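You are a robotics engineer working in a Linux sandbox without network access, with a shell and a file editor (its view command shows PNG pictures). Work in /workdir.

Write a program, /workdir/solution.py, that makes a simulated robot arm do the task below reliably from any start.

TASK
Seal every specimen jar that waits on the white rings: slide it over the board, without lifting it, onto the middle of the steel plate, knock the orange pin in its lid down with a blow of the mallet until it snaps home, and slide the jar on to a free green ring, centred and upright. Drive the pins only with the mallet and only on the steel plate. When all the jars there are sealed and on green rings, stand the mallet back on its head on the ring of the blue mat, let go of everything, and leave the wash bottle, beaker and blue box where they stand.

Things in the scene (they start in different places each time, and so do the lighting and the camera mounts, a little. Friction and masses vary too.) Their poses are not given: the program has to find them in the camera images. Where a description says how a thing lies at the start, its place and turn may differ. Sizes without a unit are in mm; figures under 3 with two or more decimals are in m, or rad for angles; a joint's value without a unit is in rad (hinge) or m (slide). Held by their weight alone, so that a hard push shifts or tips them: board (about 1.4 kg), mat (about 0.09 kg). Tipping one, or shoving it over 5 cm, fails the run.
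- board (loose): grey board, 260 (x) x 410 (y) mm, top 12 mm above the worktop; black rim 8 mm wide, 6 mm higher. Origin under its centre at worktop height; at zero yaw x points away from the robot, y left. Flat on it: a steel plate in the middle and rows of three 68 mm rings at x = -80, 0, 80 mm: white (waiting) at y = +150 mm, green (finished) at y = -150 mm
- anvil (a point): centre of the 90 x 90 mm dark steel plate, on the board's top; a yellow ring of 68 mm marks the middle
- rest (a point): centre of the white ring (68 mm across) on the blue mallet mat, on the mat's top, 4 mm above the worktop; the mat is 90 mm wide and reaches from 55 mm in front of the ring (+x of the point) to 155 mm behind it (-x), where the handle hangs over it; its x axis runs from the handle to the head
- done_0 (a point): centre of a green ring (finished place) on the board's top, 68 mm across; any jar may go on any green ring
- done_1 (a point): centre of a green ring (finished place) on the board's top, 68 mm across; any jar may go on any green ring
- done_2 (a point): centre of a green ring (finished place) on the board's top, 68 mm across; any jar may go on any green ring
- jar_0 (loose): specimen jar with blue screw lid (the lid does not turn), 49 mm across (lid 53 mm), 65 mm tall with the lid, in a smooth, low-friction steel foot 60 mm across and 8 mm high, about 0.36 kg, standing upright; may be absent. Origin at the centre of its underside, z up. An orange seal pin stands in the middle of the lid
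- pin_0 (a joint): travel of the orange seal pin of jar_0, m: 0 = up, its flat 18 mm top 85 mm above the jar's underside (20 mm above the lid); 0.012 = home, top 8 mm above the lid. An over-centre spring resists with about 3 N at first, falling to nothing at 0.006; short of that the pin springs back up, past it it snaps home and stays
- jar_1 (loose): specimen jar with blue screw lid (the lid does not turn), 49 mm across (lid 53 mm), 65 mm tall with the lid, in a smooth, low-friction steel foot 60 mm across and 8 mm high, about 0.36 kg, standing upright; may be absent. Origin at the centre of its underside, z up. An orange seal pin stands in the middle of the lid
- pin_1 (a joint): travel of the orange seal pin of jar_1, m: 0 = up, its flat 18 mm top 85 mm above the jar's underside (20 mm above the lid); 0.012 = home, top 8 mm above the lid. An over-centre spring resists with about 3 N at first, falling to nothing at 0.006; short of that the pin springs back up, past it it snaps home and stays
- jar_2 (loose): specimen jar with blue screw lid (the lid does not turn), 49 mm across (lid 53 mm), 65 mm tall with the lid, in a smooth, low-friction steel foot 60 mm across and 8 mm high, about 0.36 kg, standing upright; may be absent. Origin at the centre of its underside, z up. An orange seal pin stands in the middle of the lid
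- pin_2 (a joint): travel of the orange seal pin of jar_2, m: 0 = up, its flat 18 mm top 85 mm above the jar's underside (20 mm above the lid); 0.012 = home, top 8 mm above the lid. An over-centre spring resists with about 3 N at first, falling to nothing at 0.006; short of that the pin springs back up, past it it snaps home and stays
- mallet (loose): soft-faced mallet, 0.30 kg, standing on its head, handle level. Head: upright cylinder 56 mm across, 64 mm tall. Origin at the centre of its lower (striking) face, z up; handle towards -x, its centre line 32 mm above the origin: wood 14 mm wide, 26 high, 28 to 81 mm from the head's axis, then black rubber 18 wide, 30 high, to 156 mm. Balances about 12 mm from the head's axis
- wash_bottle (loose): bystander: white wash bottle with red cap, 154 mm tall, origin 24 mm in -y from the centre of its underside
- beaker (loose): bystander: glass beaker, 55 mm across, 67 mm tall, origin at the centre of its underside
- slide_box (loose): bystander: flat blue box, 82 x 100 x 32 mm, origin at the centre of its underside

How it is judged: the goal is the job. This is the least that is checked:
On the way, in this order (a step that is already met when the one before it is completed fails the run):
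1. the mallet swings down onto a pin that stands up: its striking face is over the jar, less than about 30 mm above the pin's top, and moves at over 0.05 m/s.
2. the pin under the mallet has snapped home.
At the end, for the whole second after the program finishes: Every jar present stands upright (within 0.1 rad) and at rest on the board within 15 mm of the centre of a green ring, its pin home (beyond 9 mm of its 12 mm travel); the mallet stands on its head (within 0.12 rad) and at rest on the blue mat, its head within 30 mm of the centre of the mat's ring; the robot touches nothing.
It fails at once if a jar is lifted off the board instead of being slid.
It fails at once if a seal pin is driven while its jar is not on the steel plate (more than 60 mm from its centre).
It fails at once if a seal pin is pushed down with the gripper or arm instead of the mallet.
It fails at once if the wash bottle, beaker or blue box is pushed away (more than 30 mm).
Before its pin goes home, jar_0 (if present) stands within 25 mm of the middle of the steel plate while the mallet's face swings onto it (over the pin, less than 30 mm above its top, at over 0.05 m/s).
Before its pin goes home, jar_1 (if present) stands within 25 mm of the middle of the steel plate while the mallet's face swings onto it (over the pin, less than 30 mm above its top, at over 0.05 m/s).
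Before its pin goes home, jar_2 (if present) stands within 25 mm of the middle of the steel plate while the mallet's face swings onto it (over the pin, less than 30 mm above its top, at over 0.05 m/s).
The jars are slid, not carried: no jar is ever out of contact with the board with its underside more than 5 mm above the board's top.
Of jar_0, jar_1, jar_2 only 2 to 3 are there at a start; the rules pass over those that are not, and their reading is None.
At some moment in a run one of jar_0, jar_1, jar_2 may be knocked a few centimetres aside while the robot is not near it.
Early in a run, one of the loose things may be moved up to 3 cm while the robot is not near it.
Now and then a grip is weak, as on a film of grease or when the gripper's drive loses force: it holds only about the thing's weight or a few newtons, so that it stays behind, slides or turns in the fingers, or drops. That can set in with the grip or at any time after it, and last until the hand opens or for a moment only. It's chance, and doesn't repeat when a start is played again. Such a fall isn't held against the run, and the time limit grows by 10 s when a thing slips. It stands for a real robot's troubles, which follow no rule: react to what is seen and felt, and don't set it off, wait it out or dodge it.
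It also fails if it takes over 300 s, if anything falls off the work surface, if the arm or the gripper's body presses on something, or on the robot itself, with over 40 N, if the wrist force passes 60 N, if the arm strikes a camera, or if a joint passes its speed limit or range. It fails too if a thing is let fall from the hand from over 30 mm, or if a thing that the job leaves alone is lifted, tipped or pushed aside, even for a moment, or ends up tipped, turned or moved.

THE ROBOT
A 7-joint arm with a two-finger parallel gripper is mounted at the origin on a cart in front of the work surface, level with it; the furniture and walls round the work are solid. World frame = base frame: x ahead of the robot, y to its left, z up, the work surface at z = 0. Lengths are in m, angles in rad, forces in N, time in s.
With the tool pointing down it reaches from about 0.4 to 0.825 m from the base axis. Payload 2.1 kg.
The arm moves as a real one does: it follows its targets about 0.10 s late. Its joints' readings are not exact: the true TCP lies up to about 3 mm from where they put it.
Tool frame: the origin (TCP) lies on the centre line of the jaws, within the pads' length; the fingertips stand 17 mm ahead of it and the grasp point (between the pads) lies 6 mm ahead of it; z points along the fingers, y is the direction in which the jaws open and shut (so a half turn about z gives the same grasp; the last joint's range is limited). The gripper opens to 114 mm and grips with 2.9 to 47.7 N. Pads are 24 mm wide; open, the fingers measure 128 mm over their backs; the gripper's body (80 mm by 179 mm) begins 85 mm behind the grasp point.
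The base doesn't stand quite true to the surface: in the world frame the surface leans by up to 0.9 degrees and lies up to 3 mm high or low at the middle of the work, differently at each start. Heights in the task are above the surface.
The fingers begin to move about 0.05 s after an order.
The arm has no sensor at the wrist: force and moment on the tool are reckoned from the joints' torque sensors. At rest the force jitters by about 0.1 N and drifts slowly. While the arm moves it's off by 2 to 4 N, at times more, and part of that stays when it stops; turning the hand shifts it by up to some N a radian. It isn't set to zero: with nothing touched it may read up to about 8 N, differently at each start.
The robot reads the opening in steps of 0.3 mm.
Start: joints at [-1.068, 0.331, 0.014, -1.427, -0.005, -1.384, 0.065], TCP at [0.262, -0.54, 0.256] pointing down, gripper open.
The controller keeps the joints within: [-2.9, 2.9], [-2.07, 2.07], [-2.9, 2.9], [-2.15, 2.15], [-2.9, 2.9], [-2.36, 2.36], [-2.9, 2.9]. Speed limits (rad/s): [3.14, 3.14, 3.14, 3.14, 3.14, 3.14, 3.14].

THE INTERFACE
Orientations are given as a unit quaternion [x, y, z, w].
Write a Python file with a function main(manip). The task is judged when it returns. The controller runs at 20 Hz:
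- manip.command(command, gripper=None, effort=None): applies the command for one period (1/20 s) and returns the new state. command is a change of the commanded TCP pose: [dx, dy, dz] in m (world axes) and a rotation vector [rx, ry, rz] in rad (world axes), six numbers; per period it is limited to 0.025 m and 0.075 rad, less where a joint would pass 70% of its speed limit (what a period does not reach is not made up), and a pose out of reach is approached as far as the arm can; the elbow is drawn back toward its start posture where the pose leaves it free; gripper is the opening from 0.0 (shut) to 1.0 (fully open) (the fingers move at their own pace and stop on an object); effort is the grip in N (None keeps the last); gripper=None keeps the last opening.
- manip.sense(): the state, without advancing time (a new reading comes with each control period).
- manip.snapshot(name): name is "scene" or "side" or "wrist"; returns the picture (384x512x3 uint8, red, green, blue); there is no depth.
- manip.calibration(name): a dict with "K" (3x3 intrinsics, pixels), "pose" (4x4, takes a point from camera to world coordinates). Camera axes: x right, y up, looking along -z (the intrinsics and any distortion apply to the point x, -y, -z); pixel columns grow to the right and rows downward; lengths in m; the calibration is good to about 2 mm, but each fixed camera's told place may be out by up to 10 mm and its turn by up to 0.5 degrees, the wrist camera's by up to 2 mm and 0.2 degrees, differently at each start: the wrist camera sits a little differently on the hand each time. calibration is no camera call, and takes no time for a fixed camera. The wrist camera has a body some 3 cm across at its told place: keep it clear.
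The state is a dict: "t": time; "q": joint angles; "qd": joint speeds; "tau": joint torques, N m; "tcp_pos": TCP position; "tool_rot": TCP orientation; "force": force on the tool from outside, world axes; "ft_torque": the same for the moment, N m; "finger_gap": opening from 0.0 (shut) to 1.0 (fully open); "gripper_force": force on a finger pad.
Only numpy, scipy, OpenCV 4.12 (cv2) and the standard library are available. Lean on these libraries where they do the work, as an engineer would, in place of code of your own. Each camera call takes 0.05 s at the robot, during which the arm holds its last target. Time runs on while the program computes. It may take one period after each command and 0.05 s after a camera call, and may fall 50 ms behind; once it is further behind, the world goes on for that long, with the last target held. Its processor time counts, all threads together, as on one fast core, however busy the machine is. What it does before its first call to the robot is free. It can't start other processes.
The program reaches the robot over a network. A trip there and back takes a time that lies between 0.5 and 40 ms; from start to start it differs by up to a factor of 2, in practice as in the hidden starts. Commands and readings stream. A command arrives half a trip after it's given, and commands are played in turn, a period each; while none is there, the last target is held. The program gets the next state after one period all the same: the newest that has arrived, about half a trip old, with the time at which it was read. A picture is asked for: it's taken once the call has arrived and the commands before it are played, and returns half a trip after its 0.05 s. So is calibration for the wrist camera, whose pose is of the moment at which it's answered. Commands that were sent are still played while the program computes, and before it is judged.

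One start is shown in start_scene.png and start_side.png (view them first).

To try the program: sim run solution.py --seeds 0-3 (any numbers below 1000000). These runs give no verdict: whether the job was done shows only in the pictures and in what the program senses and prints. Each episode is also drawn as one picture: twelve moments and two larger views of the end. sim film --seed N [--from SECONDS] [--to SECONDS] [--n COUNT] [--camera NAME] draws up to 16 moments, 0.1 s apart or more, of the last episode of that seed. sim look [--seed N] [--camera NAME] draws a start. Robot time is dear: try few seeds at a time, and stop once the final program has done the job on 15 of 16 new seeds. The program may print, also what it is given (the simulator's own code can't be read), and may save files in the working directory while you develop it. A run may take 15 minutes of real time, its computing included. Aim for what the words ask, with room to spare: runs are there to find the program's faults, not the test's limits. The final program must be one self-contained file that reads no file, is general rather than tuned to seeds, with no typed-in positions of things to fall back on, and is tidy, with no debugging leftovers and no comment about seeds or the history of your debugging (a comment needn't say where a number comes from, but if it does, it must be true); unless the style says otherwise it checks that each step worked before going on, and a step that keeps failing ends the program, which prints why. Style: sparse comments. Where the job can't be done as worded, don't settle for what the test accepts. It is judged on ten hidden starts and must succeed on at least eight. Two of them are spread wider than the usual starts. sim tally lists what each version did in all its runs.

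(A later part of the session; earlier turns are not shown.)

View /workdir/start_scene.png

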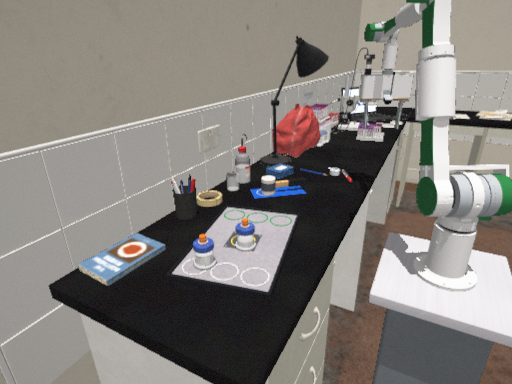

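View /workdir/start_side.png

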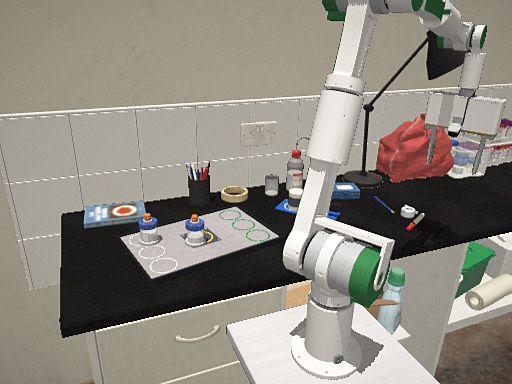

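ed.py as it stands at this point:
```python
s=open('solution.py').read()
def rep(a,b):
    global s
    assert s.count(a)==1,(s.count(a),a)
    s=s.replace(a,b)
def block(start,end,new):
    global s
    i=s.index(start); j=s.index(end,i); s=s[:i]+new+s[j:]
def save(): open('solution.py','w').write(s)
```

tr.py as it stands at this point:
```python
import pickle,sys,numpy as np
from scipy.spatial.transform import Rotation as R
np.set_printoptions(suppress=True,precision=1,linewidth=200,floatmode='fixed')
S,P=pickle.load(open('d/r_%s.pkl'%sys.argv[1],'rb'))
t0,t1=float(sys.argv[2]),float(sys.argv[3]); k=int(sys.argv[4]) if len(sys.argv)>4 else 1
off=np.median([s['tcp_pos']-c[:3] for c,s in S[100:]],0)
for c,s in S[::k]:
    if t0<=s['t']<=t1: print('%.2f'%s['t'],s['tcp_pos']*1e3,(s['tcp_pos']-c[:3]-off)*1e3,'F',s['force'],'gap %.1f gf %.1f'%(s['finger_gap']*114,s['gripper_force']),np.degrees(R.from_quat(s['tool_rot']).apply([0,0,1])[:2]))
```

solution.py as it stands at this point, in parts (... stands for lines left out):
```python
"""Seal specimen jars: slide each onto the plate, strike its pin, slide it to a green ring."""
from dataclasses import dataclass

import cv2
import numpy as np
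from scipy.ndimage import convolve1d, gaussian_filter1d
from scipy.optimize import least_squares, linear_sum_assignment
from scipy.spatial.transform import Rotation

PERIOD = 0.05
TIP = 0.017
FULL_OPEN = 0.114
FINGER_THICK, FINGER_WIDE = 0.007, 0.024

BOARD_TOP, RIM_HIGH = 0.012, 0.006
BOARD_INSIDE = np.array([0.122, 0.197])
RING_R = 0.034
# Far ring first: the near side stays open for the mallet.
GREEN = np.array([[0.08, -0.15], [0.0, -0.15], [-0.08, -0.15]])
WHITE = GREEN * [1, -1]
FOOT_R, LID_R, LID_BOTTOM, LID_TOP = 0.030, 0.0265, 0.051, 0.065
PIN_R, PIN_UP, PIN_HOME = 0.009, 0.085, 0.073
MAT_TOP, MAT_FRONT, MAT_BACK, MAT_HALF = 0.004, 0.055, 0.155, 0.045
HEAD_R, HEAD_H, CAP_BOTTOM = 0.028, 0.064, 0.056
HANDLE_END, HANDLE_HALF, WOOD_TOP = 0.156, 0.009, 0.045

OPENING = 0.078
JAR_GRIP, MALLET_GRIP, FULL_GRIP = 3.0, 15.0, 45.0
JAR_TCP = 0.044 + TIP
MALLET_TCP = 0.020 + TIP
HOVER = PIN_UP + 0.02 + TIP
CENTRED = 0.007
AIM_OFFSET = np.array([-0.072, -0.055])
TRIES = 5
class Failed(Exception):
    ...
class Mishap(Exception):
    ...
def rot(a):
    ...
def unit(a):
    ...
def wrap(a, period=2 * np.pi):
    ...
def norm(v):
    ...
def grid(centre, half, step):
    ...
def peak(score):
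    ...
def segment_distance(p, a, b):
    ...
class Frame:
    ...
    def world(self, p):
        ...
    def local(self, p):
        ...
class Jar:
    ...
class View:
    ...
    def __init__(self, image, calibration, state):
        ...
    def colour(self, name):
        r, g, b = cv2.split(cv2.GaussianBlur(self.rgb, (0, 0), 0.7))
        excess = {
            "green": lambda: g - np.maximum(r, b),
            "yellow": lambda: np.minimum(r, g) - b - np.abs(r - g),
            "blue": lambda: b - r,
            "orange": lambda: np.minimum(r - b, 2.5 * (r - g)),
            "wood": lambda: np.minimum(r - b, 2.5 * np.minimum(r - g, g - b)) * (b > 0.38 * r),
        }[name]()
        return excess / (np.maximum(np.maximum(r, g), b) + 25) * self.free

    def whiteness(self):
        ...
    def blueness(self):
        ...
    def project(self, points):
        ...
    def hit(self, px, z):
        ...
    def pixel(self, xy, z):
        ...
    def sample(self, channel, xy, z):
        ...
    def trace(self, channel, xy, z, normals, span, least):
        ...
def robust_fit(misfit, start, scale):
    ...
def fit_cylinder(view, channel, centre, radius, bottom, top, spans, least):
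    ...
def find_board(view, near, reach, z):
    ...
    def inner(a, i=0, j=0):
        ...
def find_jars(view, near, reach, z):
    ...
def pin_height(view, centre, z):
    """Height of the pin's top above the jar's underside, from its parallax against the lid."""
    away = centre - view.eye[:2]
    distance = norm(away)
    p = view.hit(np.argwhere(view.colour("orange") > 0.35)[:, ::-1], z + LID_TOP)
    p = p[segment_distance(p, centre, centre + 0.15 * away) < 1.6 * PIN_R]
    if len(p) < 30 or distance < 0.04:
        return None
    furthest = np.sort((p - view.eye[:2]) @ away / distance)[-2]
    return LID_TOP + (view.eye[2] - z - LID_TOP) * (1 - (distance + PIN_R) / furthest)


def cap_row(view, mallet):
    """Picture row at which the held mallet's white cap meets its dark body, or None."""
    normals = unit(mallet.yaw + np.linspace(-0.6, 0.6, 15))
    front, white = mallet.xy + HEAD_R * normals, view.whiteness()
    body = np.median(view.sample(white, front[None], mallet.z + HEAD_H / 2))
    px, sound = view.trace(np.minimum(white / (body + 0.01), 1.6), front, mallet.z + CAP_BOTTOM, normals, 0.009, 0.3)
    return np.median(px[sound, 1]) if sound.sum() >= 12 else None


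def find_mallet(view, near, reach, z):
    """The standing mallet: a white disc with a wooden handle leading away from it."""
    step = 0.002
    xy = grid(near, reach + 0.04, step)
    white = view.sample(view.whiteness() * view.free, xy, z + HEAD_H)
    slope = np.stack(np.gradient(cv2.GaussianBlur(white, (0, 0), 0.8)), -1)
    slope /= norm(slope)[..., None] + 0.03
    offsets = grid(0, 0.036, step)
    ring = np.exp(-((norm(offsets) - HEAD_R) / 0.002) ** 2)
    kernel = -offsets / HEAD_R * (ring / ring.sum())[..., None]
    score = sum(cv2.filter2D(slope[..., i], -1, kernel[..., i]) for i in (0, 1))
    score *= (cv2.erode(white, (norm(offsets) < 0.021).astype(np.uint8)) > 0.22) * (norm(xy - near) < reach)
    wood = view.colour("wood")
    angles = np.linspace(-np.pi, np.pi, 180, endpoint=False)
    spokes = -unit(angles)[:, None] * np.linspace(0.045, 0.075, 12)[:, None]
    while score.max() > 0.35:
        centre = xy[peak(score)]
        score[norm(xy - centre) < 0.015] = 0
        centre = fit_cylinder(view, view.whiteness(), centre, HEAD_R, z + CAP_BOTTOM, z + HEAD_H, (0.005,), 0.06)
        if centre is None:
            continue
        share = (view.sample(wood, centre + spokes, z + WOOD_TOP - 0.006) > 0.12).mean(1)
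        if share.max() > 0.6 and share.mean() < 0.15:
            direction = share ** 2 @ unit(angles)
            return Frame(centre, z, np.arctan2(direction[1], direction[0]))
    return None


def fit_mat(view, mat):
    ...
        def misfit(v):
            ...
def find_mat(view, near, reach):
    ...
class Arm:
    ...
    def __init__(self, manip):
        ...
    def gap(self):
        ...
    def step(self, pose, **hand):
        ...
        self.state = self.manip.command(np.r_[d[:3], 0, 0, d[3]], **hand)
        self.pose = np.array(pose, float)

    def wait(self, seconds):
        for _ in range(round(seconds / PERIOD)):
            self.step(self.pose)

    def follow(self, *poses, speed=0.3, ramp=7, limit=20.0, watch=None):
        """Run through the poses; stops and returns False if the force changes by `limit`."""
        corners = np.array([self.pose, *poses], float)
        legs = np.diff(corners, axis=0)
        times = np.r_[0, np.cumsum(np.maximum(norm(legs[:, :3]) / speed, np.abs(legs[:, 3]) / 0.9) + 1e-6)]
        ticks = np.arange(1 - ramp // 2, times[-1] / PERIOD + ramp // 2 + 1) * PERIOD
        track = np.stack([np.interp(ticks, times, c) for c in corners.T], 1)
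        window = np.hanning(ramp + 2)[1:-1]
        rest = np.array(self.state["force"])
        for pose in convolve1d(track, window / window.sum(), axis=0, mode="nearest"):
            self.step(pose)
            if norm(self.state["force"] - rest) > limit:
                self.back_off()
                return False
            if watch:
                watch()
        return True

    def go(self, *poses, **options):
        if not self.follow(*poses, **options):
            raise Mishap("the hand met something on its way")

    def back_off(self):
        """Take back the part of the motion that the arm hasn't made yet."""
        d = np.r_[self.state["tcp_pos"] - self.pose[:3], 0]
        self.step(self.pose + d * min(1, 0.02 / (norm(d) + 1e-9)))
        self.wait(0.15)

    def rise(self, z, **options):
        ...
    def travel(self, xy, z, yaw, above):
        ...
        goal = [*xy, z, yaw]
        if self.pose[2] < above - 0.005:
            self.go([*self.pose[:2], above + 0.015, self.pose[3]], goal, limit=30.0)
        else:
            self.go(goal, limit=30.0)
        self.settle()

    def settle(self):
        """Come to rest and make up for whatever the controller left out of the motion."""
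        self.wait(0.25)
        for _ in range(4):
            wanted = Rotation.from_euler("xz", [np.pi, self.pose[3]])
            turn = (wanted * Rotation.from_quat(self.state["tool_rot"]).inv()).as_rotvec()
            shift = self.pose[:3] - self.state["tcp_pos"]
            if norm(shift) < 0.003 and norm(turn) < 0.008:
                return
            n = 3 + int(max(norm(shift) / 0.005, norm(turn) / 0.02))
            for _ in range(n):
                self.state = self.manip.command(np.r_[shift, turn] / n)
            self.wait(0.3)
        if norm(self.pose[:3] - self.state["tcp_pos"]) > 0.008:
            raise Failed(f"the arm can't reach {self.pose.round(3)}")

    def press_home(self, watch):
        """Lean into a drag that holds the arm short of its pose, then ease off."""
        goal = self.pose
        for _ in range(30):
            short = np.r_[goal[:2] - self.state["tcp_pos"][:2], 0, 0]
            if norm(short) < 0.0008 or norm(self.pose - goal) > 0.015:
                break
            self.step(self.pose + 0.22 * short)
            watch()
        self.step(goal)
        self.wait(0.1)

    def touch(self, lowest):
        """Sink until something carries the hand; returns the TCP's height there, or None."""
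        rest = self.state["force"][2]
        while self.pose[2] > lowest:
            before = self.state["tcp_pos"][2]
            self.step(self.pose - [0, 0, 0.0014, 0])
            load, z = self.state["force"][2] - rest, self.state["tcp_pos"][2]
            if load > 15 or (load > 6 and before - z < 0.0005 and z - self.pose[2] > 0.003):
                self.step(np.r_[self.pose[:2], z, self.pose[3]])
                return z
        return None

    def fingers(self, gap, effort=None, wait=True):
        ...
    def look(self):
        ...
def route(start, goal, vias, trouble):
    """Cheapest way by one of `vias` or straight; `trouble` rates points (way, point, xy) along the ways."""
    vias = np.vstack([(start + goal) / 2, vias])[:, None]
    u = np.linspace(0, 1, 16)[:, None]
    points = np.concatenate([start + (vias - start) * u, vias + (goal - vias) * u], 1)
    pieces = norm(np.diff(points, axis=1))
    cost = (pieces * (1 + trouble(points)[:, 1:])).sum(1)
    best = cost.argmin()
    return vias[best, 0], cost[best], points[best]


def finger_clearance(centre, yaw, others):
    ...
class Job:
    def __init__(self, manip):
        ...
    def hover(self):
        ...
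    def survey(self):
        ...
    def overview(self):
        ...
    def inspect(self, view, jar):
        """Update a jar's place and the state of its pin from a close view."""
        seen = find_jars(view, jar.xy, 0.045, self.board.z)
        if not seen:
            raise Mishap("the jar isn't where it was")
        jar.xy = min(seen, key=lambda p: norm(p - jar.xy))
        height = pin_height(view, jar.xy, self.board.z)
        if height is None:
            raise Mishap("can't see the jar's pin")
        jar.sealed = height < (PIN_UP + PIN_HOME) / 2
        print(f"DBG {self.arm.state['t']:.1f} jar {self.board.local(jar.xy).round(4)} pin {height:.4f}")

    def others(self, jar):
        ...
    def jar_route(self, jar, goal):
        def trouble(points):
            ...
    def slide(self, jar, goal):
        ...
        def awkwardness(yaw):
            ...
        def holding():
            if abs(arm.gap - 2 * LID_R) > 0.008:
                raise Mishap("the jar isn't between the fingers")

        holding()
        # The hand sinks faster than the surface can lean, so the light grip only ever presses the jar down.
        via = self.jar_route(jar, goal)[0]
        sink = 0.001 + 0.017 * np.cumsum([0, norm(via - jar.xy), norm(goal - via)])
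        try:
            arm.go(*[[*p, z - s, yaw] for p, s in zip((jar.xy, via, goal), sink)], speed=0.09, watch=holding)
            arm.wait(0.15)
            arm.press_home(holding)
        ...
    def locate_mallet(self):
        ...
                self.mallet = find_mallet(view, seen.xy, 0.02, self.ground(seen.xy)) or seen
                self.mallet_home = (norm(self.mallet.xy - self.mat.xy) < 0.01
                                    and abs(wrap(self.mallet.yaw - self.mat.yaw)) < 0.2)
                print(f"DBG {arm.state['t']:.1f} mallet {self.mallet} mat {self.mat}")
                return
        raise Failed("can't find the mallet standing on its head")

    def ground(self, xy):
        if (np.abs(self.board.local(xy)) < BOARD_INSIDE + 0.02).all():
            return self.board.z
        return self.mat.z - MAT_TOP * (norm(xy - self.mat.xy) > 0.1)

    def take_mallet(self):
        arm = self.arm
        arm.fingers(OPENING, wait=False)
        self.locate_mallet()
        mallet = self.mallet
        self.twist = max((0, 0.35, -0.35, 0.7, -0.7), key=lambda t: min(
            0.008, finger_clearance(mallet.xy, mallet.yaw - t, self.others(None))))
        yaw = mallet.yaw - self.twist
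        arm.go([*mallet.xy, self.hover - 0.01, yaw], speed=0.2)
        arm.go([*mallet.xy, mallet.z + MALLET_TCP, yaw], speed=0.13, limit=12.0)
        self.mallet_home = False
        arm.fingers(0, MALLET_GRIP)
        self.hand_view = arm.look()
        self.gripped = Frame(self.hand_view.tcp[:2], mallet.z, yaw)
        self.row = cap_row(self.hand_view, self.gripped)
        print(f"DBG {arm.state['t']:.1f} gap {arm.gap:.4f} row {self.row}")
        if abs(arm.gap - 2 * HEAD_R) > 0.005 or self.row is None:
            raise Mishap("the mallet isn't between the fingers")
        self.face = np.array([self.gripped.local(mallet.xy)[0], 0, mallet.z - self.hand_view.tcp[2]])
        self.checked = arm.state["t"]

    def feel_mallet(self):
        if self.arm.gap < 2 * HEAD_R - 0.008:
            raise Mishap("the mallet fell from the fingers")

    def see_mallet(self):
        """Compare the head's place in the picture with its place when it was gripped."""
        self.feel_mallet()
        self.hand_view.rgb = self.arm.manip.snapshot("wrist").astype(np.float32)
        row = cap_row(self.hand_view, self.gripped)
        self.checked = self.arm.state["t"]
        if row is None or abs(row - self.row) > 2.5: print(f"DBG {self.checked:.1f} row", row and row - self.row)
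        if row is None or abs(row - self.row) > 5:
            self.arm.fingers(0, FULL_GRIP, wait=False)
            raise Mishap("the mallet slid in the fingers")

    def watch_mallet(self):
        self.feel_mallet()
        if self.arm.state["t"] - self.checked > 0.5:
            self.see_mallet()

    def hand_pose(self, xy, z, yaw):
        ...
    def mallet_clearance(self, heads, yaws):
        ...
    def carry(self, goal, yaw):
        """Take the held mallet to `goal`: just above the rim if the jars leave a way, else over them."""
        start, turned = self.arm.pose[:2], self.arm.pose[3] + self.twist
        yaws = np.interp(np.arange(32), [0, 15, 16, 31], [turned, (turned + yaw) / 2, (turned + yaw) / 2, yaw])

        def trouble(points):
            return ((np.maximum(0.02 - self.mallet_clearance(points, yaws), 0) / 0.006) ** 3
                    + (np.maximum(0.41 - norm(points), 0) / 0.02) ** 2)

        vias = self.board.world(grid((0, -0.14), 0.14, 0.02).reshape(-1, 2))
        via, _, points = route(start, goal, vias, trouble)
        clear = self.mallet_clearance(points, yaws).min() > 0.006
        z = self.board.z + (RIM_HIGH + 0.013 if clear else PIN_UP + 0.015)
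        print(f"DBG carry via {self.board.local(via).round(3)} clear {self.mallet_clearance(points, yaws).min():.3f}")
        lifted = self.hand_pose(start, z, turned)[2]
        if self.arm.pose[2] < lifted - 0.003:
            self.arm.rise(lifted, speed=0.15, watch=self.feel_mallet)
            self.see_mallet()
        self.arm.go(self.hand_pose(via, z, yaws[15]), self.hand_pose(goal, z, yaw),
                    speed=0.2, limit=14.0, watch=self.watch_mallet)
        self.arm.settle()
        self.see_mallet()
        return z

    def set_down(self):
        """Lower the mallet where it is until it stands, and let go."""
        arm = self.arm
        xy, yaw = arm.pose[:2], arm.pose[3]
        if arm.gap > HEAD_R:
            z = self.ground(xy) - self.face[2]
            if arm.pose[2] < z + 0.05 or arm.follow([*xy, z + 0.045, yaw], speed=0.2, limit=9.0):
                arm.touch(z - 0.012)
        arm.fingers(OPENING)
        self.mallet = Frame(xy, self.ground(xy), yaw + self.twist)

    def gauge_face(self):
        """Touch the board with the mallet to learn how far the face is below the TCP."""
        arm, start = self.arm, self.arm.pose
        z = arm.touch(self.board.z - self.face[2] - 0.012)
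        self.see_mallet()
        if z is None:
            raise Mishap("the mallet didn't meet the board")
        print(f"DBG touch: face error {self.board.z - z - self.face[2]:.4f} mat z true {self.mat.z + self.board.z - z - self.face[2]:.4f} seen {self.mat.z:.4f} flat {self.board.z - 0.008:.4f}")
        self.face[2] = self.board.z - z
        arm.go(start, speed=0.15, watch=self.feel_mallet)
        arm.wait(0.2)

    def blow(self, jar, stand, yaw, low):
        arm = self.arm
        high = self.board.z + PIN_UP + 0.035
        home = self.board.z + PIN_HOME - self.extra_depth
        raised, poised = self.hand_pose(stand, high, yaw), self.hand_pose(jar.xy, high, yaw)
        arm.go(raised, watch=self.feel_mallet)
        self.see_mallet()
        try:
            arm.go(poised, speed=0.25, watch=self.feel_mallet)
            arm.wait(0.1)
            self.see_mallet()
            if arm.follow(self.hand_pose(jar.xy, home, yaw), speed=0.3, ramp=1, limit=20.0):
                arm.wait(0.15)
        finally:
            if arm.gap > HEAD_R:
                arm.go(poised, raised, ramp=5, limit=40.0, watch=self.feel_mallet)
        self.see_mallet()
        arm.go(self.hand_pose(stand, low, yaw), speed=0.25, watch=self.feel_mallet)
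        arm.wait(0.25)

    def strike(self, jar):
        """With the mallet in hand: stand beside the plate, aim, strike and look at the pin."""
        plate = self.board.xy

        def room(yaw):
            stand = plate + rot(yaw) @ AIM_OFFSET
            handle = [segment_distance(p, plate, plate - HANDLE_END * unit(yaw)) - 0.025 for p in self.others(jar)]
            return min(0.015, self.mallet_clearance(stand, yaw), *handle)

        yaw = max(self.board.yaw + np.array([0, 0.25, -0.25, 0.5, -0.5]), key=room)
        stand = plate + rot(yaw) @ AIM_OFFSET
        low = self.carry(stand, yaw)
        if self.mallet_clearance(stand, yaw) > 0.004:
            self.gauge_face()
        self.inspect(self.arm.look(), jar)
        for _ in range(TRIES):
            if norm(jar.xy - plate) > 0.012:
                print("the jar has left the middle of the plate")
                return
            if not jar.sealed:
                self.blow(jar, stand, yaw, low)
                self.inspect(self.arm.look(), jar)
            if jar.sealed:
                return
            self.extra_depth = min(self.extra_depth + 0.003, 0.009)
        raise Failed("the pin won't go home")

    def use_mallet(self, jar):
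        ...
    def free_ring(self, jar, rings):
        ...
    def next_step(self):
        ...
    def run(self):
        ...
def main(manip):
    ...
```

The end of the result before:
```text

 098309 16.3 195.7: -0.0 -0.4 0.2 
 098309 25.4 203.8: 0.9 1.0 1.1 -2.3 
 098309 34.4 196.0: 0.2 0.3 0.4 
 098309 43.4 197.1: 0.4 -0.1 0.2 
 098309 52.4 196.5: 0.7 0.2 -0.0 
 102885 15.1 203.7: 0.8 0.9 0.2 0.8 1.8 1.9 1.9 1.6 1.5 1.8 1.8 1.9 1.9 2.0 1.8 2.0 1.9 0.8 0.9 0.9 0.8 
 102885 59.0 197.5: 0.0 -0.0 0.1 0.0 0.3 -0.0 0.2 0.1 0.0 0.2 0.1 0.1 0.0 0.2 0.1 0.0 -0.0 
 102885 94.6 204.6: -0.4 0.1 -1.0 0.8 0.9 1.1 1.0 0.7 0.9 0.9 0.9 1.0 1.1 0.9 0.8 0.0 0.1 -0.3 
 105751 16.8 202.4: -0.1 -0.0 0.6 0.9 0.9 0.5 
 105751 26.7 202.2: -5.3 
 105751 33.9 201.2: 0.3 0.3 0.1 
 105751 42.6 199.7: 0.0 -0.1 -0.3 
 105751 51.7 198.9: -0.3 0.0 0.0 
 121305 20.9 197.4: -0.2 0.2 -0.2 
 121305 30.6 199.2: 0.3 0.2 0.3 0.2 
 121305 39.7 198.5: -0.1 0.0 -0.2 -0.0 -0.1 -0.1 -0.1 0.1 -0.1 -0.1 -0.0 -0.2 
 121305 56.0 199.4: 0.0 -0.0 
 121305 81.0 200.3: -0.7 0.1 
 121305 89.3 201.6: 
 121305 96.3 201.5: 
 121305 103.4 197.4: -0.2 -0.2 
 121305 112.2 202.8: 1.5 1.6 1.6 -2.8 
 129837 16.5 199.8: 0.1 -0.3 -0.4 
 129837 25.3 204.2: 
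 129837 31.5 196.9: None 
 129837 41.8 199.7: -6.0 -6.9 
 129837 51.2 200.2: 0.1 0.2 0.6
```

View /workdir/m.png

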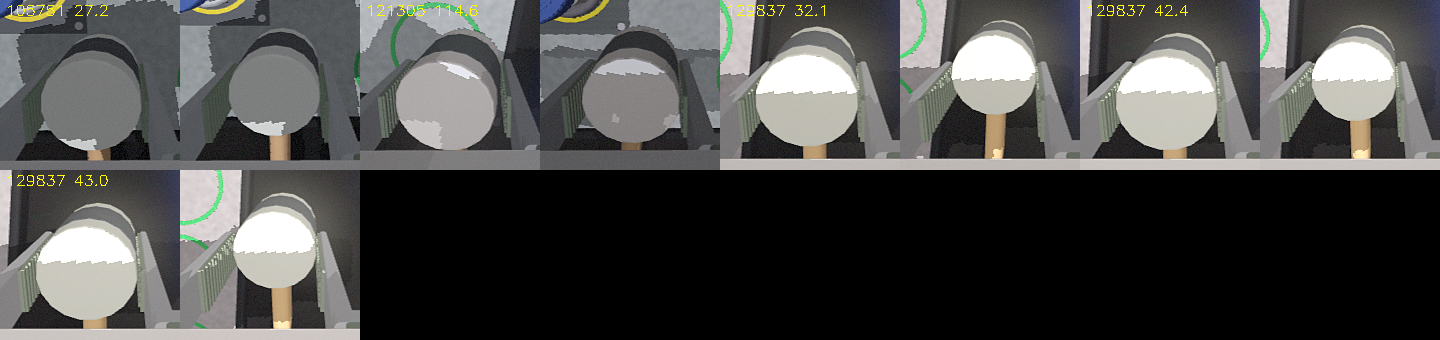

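```bash
cd /workdir; python3 tr.py 121305 9.2 17 4; python3 - <<'E'
import pickle,cv2,numpy as np
ims=[]
for k,ts in (('121305',(2,4,7.9,71.2)),('105751',(2,4)),('129837',(2,4)),('121305',(16.9,))):
    S,P=pickle.load(open('d/r_%s.pkl'%k,'rb'))
    for t in ts:
        n,im,c,s=min(P,key=lambda p:abs(p[3]['t']-t)); o=im[:320,:,::-1].copy(); cv2.putText(o,'%s %.1f'%(k,s['t']),(5,15),0,.5,(0,255,255)); ims.append(o)
cv2.imwrite('m.png',cv2.resize(np.vstack([np.hstack(ims[i:i+3]) for i in (0,3,6)]),None,fx=1.25,fy=1.25))
E
```

View /workdir/m.png

```text
9.35 [495.5  92.7 137.4] [0.8 0.6 0.4] F [ 2.3 -1.0  0.8] gap 78.1 gf 0.0 [0.2 0.0]
9.55 [494.8  92.0 132.5] [-0.6  0.3  7.4] F [ 3.4 -1.3  1.7] gap 78.1 gf 0.0 [-0.0 -0.0]
9.75 [495.4  91.6 111.4] [-0.3  0.0 10.1] F [ 3.4 -2.3  0.7] gap 78.1 gf 0.0 [-0.0 -0.0]
9.95 [495.3  91.6  87.8] [-0.4  0.0  7.4] F [ 3.0 -1.7  0.0] gap 78.1 gf 0.0 [-0.1 -0.0]
10.15 [495.3  91.6  76.2] [-0.4 -0.0  0.0] F [ 1.8 -2.0  1.2] gap 78.1 gf 0.0 [-0.1 -0.0]
10.35 [495.5  91.6  75.8] [-0.2  0.0 -0.4] F [ 1.9 -1.2  1.2] gap 63.2 gf 0.0 [ 0.0 -0.0]
10.55 [495.0  92.1  75.7] [-0.7  0.5 -0.5] F [ 1.4 -1.1  3.7] gap 53.1 gf 3.0 [-0.0  0.0]
10.75 [495.2  91.6  75.7] [-2.2  4.5  0.2] F [0.2 0.4 5.5] gap 53.1 gf 3.0 [-0.1  0.0]
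10.95 [498.5  81.3  75.3] [-4.3  9.8  0.4] F [2.7 2.6 5.3] gap 53.1 gf 3.0 [-0.2  0.0]
11.15 [503.8  67.0  75.1] [-2.0  3.9  0.4] F [1.5 1.3 6.2] gap 53.1 gf 3.0 [-0.1 -0.0]
11.35 [504.6  64.8  75.1] [-1.3  1.9  0.3] F [0.5 2.4 6.6] gap 53.1 gf 3.0 [-0.2  0.0]
11.55 [504.9  64.3  74.9] [-1.9 -0.2  0.2] F [0.5 2.0 5.7] gap 53.1 gf 3.0 [-0.2 -0.0]
11.75 [505.0  64.3  74.6] [-2.5 -1.9 -0.1] F [0.9 0.7 5.6] gap 53.1 gf 3.0 [-0.3 -0.1]
11.95 [505.1  64.4  74.4] [-3.0 -3.6 -0.3] F [0.4 0.1 6.1] gap 53.1 gf 3.0 [-0.4 -0.2]
12.15 [505.9  64.6  74.4] [-2.5 -5.0 -0.3] F [ 1.4 -0.5  5.0] gap 53.1 gf 3.0 [-0.4 -0.2]
12.35 [506.1  64.8  74.3] [-2.0 -6.3 -0.4] F [ 2.0 -0.7  4.4] gap 53.1 gf 3.0 [-0.3 -0.4]
12.55 [507.4  67.8  74.3] [ 0.1 -3.9 -0.4] F [ 3.1 -2.5  1.7] gap 53.1 gf 3.0 [-0.1 -0.3]
12.75 [507.5  70.2  74.2] [ 1.7  1.0 -0.5] F [ 2.2 -3.1  3.8] gap 53.1 gf 3.0 [-0.0 -0.1]
12.95 [507.5  70.1  74.0] [ 1.6  7.2 -0.7] F [ 2.0 -2.8  3.9] gap 53.1 gf 3.0 [0.2 0.3]
13.15 [505.0  66.3  73.4] [-0.9  3.4 -1.3] F [ 3.3 -0.1  0.6] gap 61.5 gf 0.0 [-0.1  0.2]
13.35 [505.1  62.4  73.6] [-0.8 -0.5 -1.1] F [3.1 0.5 0.9] gap 77.5 gf 0.0 [-0.1  0.0]
13.55 [505.4  62.1  73.9] [-0.5 -0.8 -1.4] F [ 3.0  0.2 -0.3] gap 81.0 gf 0.0 [-0.0  0.0]
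13.75 [502.4  61.2  84.4] [ -3.5  -1.7 -20.8] F [ 3.2 -2.5 -3.6] gap 106.0 gf 0.0 [-0.5 -0.1]
13.95 [503.8  61.5 136.1] [  4.2   0.1 -27.3] F [ 2.6 -1.9 -2.3] gap 114.0 gf 0.0 [0.0 0.0]
14.15 [487.9  58.0 193.0] [  9.7   1.4 -25.9] F [ 3.8 -2.0 -2.3] gap 114.0 gf 0.0 [0.0 0.0]
14.35 [465.2  52.7 248.4] [  9.6   1.4 -25.4] F [ 2.6 -0.3 -2.3] gap 114.0 gf 0.0 [0.0 0.0]
14.55 [444.3  48.0 294.9] [ 1.3 -0.5 -9.3] F [ 3.8 -2.3 -0.4] gap 114.0 gf 0.0 [-0.2  0.0]
14.75 [441.2  44.4 304.3] [-1.4 -3.9 -1.0] F [ 3.1 -1.7 -2.1] gap 114.0 gf 0.0 [-0.1 -0.0]
14.95 [441.9  46.8 304.9] [-0.8 -3.0 -0.4] F [ 3.0 -3.5 -1.9] gap 114.0 gf 0.0 [-0.0 -0.0]
15.15 [442.4  52.3 305.6] [-0.7 -1.5  0.3] F [ 2.8 -4.6 -1.5] gap 114.0 gf 0.0 [0.1 0.0]
15.35 [442.7  57.3 305.3] [-0.4  3.5 -0.0] F [ 2.4 -3.2 -0.6] gap 114.0 gf 0.0 [0.1 0.0]
15.55 [443.4  55.6 305.1] [0.6 6.5 0.1] F [ 3.0 -2.2 -0.2] gap 114.0 gf 0.0 [0.1 0.0]
15.75 [443.4  47.0 305.1] [ 0.7 -0.5  0.2] F [ 2.5  0.6 -0.3] gap 114.0 gf 0.0 [ 0.1 -0.0]
15.95 [442.7  45.7 305.2] [ 0.0 -3.5  0.3] F [ 2.4 -1.9 -0.5] gap 114.0 gf 0.0 [-0.0 -0.1]
16.15 [443.1  50.1 305.1] [ 0.6 -4.1  0.5] F [-0.4 -3.4  1.1] gap 114.0 gf 0.0 [ 0.1 -0.0]
16.35 [443.0  57.5 304.6] [ 0.6  3.4 -0.0] F [ 1.1 -3.5 -0.7] gap 114.0 gf 0.0 [0.1 0.1]
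16.55 [442.9  55.0 304.2] [ 1.2  4.7 -0.6] F [ 2.7 -0.7 -0.5] gap 114.0 gf 0.0 [0.1 0.1]
16.75 [441.8  50.7 304.1] [ 0.3  1.8 -0.8] F [ 2.6 -0.9 -0.7] gap 114.0 gf 0.0 [-0.1 -0.0]
```

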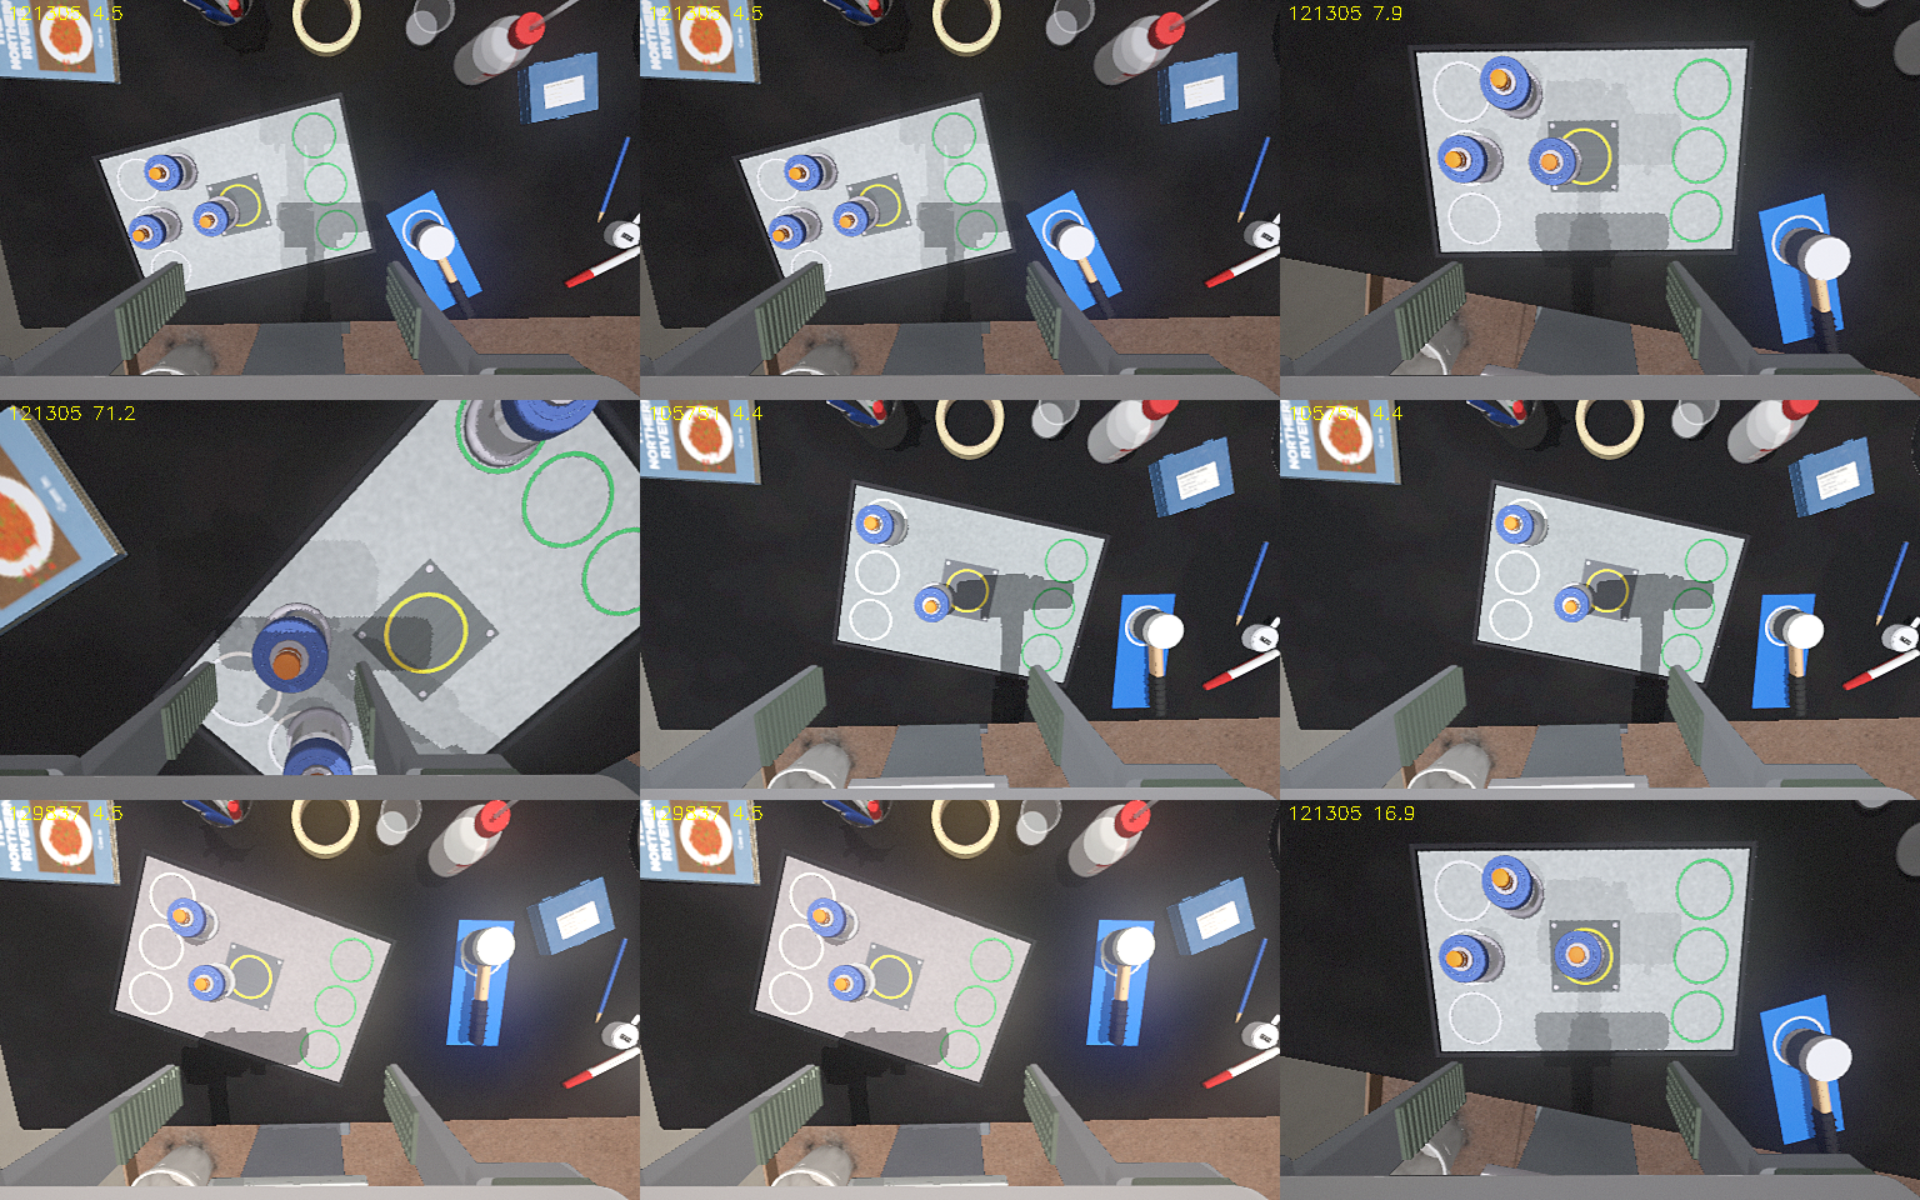

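```bash
cd /workdir; python3 - <<'E'
from ed import *
rep('''            "green": lambda: g - np.maximum(r, b),''','''            "green": lambda: (g - np.maximum(r, b)) * self.free,''')
rep("+ 25) * self.free\n","+ 25)\n")
block("    distance = norm(away)\n","def cap_row",'''    normals = unit(np.arctan2(away[1], away[0]) + np.linspace(-0.7, 0.7, 15))
    halfway = z + (PIN_UP + PIN_HOME) / 2
    px, sound = view.trace(view.colour("orange"), centre + PIN_R * normals, halfway, normals, 0.007, 0.25)
    if sound.sum() < 10 or norm(away) < 0.04:
        return None
    return robust_fit(lambda h: norm(view.hit(px[sound], h[0]) - centre) - PIN_R, [halfway], 0.0007)[0] - z


''')
rep('''def find_mallet(''','''def handle_shown(view, mallet):
    """How much of the handle shows behind the held head, in m; it grows as the mallet sinks."""
    back, across = np.meshgrid(np.arange(-0.036, -0.005, 0.001), [-0.003, 0, 0.003])
    wood = view.sample(view.colour("wood"), mallet.world(np.stack([back, across], -1)), mallet.z + HEAD_H)
    return (wood > 0.12).sum() * 0.001 / 3


def find_mallet(''')
block("    def back_off(","    def rise(",'''    def halt(self):
        """Take back the part of the motion that the arm hasn't made yet."""
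        d = np.r_[self.state["tcp_pos"] - self.pose[:3], 0]
        self.step(self.pose + d * min(1, 0.02 / (norm(d) + 1e-9)))

''')
block("        for pose in convolve1d(","    def go(",'''        for pose in convolve1d(track, window / window.sum(), axis=0, mode="nearest"):
            self.step(pose)
            try:
                if norm(self.state["force"] - rest) > limit:
                    raise Mishap("the hand met something on its way")
                if watch:
                    watch()
            except Mishap:
                self.halt()
                raise

''')
block("    def go(","    def halt(","")
rep("def follow(","def go(")
rep('"""Run through the poses; stops and returns False if the force changes by `limit`."""','"""Run through the poses; halts if the force changes by `limit` or `watch` raises."""')
block("    def settle(","    def press_home",'''    def settle(self):
        """Come to rest, and make up for what the controller left out of the motion."""
        for _ in range(5):
            self.wait(0.25)
            wanted = Rotation.from_euler("xz", [np.pi, self.pose[3]])
            turn = (wanted * Rotation.from_quat(self.state["tool_rot"]).inv()).as_rotvec()
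            shift = self.pose[:3] - self.state["tcp_pos"]
            if norm(shift) < 0.008 and norm(turn) < 0.02:
                # Most of a small error is joint friction, which the arm works off by itself.
                self.state = self.manip.command(0.3 * np.r_[shift, turn])
                return self.wait(0.1)
            n = 4 + int(max(norm(shift) / 0.005, norm(turn) / 0.02))
            for _ in range(n):
                self.state = self.manip.command(0.8 * np.r_[shift, turn] / n)
        raise Failed(f"the arm can't reach {self.pose.round(3)}")

''')
block("    def press_home","    def touch",'''    def press_on(self, direction, watch):
        """Lean into a drag that holds the arm short of its pose, then ease off."""
        goal = self.pose
        for _ in range(20):
            if (goal[:2] - self.state["tcp_pos"][:2]) @ direction < 0.001:
                break
            self.step(self.pose + np.r_[0.0005 * direction, 0, 0])
            watch()
        self.step(goal)
        self.wait(0.1)

''')
rep("0.0014, 0])","0.0012, 0])")
rep("before - z < 0.0005 and z - self.pose[2] > 0.003","before - z < 0.0004")
rep("            arm.wait(0.15)\n            arm.press_home(holding)","            arm.wait(0.25)\n            arm.press_on((goal - via) / norm(goal - via), holding)")
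rep("        jar.sealed = height < (PIN_UP + PIN_HOME) / 2\n","        if abs(height - (PIN_UP + PIN_HOME) / 2) > 0.0015:\n            jar.sealed = height < (PIN_UP + PIN_HOME) / 2\n")
rep("    vias = np.vstack([(start + goal) / 2, vias])[:, None]","    vias = np.vstack([(start + goal) / 2, vias[norm(vias - goal) > 0.02]])[:, None]")

block("    def ground(","    def take_mallet",'''    def off_board(self, xy):
        """Distance outward from the middle line of the board's rim."""
        return (np.abs(self.board.local(xy)) - BOARD_INSIDE - RIM_WIDE / 2).max(-1)

    def ground(self, xy):
        if self.off_board(xy) < 0:
            return self.board.z
        x, y = self.mat.local(xy)
        if -MAT_BACK - 0.01 < x < MAT_FRONT + 0.01 and abs(y) < MAT_HALF + 0.01:
            return self.mat.z
        share = np.clip(self.off_board(xy) / max(self.off_board(self.mat.xy), 0.05), 0, 1)
        return (1 - share) * (self.board.z - BOARD_TOP) + share * (self.mat.z - MAT_TOP)

    def above_rim(self, xy, z):
        """A TCP height, raised where the open fingers could catch the board."""
        return max(z, self.board.z + RIM_HIGH + 0.004 + TIP) if self.off_board(xy) < 0.06 else z

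''')
rep("BOARD_TOP, RIM_HIGH = 0.012, 0.006","BOARD_TOP, RIM_HIGH, RIM_WIDE = 0.012, 0.006, 0.008")
rep("[*mallet.xy, mallet.z + MALLET_TCP, yaw]","[*mallet.xy, self.above_rim(mallet.xy, mallet.z + MALLET_TCP), yaw]")
rep("        self.row = cap_row(self.hand_view, self.gripped)\n","        self.row, self.shown = cap_row(self.hand_view, self.gripped), handle_shown(self.hand_view, self.gripped)\n")
rep("row {self.row}","row {self.row} shown {self.shown}")
rep("        self.checked = arm.state[\"t\"]\n\n    def feel","        self.trail = [arm.pose]\n        self.checked = arm.state[\"t\"]\n\n    def feel")
rep("2 * HEAD_R - 0.008","2 * HEAD_R - 0.004")
block("        row = cap_row(self.hand_view","            self.arm.fingers(0, FULL",'''        row, shown = cap_row(self.hand_view, self.gripped), handle_shown(self.hand_view, self.gripped)
        self.checked = self.arm.state["t"]
        if row is None or abs(row - self.row) > 2.5 or shown - self.shown > 0.0025: print(f"DBG {self.checked:.1f} row", row and row - self.row, shown - self.shown)
        if row is None or abs(row - self.row) > 5 or shown - self.shown > 0.004:
''')
rep("            self.arm.fingers(0, FULL_GRIP, wait=False)\n","")
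rep("JAR_GRIP, MALLET_GRIP, FULL_GRIP = 3.0, 15.0, 45.0","JAR_GRIP, MALLET_GRIP = 3.0, 18.0")
rep('''        self.feel_mallet()
        if self.arm.state["t"] - self.checked > 0.5:''','''        self.trail.append(self.arm.pose)
        self.feel_mallet()
        if self.arm.state["t"] - self.checked > 0.27:''')
rep("RIM_HIGH + 0.013 if","RIM_HIGH + 0.012 if")
rep("speed=0.2, limit=14.0, watch=self.watch_mallet)\n        self.arm.settle()","speed=0.17, limit=14.0, watch=self.watch_mallet)\n        self.arm.wait(0.25)")
block("    def set_down","    def gauge_face",'''    def set_down(self):
        """Stand the mallet on level ground, going back off the rim if need be, and let go."""
        arm = self.arm
        arm.wait(0.1)
        with suppress(Mishap):
            self.feel_mallet()
            if abs(self.off_board(arm.pose[:2])) < HEAD_R + 0.012:
                level = [p for p in self.trail if abs(self.off_board(p[:2])) > HEAD_R + 0.018 and
                         (p[:2] - arm.pose[:2]) @ (self.trail[0][:2] - arm.pose[:2]) >= 0]
                if level:
                    arm.go([*level[-1][:2], *arm.pose[2:]], speed=0.06, limit=10.0, watch=self.feel_mallet)
            xy, yaw = arm.pose[:2], arm.pose[3]
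            z = self.ground(xy) - self.face[2]
            if arm.pose[2] > z + 0.05:
                arm.go([*xy, z + 0.045, yaw], speed=0.12, limit=9.0, watch=self.feel_mallet)
            arm.touch(self.above_rim(xy, z - 0.007))
        arm.fingers(OPENING)
        self.mallet = Frame(arm.pose[:2], self.ground(arm.pose[:2]), arm.pose[3] + self.twist)

''')
rep("from dataclasses","from contextlib import suppress\nfrom dataclasses")
rep("        arm.go(start, speed=0.15, watch=self.feel_mallet)\n        arm.wait(0.2)","        arm.go(start, speed=0.15, limit=40.0, watch=self.feel_mallet)\n        arm.wait(0.2)\n        self.see_mallet()")
block("        arm.go(raised, watch","    def strike",'''        arm.go(raised, watch=self.feel_mallet)
        self.see_mallet()
        try:
            arm.go(poised, speed=0.25, watch=self.feel_mallet)
            arm.wait(0.1)
            self.see_mallet()
            arm.go(self.hand_pose(jar.xy, home, yaw), speed=0.3, ramp=1, limit=30.0)
            arm.wait(0.15)
        finally:
            if arm.gap > HEAD_R:
                arm.go([*arm.pose[:2], *poised[2:]], raised, ramp=5, limit=50.0, watch=self.feel_mallet)
        self.see_mallet()
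        arm.go(self.hand_pose(stand, low, yaw), speed=0.15, watch=self.feel_mallet)
        arm.wait(0.25)
        self.see_mallet()

''')
rep("high = self.board.z + PIN_UP + 0.035","high = self.board.z + PIN_UP + 0.032")
rep("        start, turned = self.arm.pose[:2], self.arm.pose[3] + self.twist\n","        start, turned = self.arm.pose[:2], self.arm.pose[3] + self.twist\n        self.trail = [self.arm.pose]\n")
rep("        self.trail = [arm.pose]\n","")
save()
E
cat > t4.py <<'E'
from solution import *
import pickle,glob,sys
for f in sys.argv[1:] or sorted(glob.glob('d/r_*.pkl')):
    S,P=pickle.load(open(f,'rb')); ref=None; out=[];sh=[]
    for n,im,cal,s in P:
        if cal is not None:
            v=View(im,cal,s)
            if s['tcp_pos'][2]>.28: b=find_board(v,v.eye[:2],.3,.012)
            elif s['tcp_pos'][2]<.16 and (s['finger_gap']>.6 or norm(b.local(v.tcp[:2])-AIM_OFFSET)<.03):
                c=v.tcp[:2] if s['finger_gap']>.6 else b.xy
                for j in find_jars(v,c,.03,b.z): out.append('%s%.1f'%('h' if s['finger_gap']>.6 else 's',(pin_height(v,j,b.z) or 0)*1e3))
        if s['gripper_force']<8: ref=None; continue
        if ref is None:
            ref=View(im,cal,s); a=Rotation.from_quat(s['tool_rot']).apply([1,0,0]); g=Frame(ref.tcp[:2],ref.tcp[2]-MALLET_TCP,np.arctan2(a[1],a[0])); sh.append('|')
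        ref.rgb=im.astype(np.float32); sh.append('%.0f'%(handle_shown(ref,g)*1e3))
    print(f,*out); print('   ',*sh)
E
python3 t4.py
```

```text
d/r_098309.pkl h84.6 s105.9 s106.4 s107.2
    | 8 8 8 8 | 6 7 7 7 5 | 11 10 10 10 | 10 10 10 10 | 10 10 10 10
d/r_102885.pkl h86.2 s85.4 s85.4 s73.9 h74.3 h85.4 h84.7 s109.5 s73.5 h72.5 h85.1 s85.3 s73.6 h73.5
    | 0 0 0 0 0 0 0 0 0 0 0 0 0 0 0 0 0 0 0 0 0 0 | 6 6 6 6 6 6 6 6 6 6 6 6 6 6 6 6 6 6 | 0 0 0 0 0 0 0 0 0 0 0 0 0 0 0 0 0 0 0
d/r_105751.pkl h85.2 s106.9 s106.4 s105.9 s106.1
    | 3 3 5 4 5 5 5 | 5 11 | 5 5 5 5 | 8 8 8 8 | 9 9 9 9
d/r_121305.pkl h84.5 s108.3 s111.6 s74.0 h73.1 h85.5
    | 2 2 2 2 | 2 2 2 2 2 | 2 2 2 2 2 2 2 2 2 2 2 2 1 | 1 1 1 | 1 1 1 | 0 | 0 | 3 3 3 | 0 1 1 1 5
d/r_129837.pkl h84.3
    | 7 7 7 7 | 0 | 9 27 | 7 17 10 | 7 7 7 7
```

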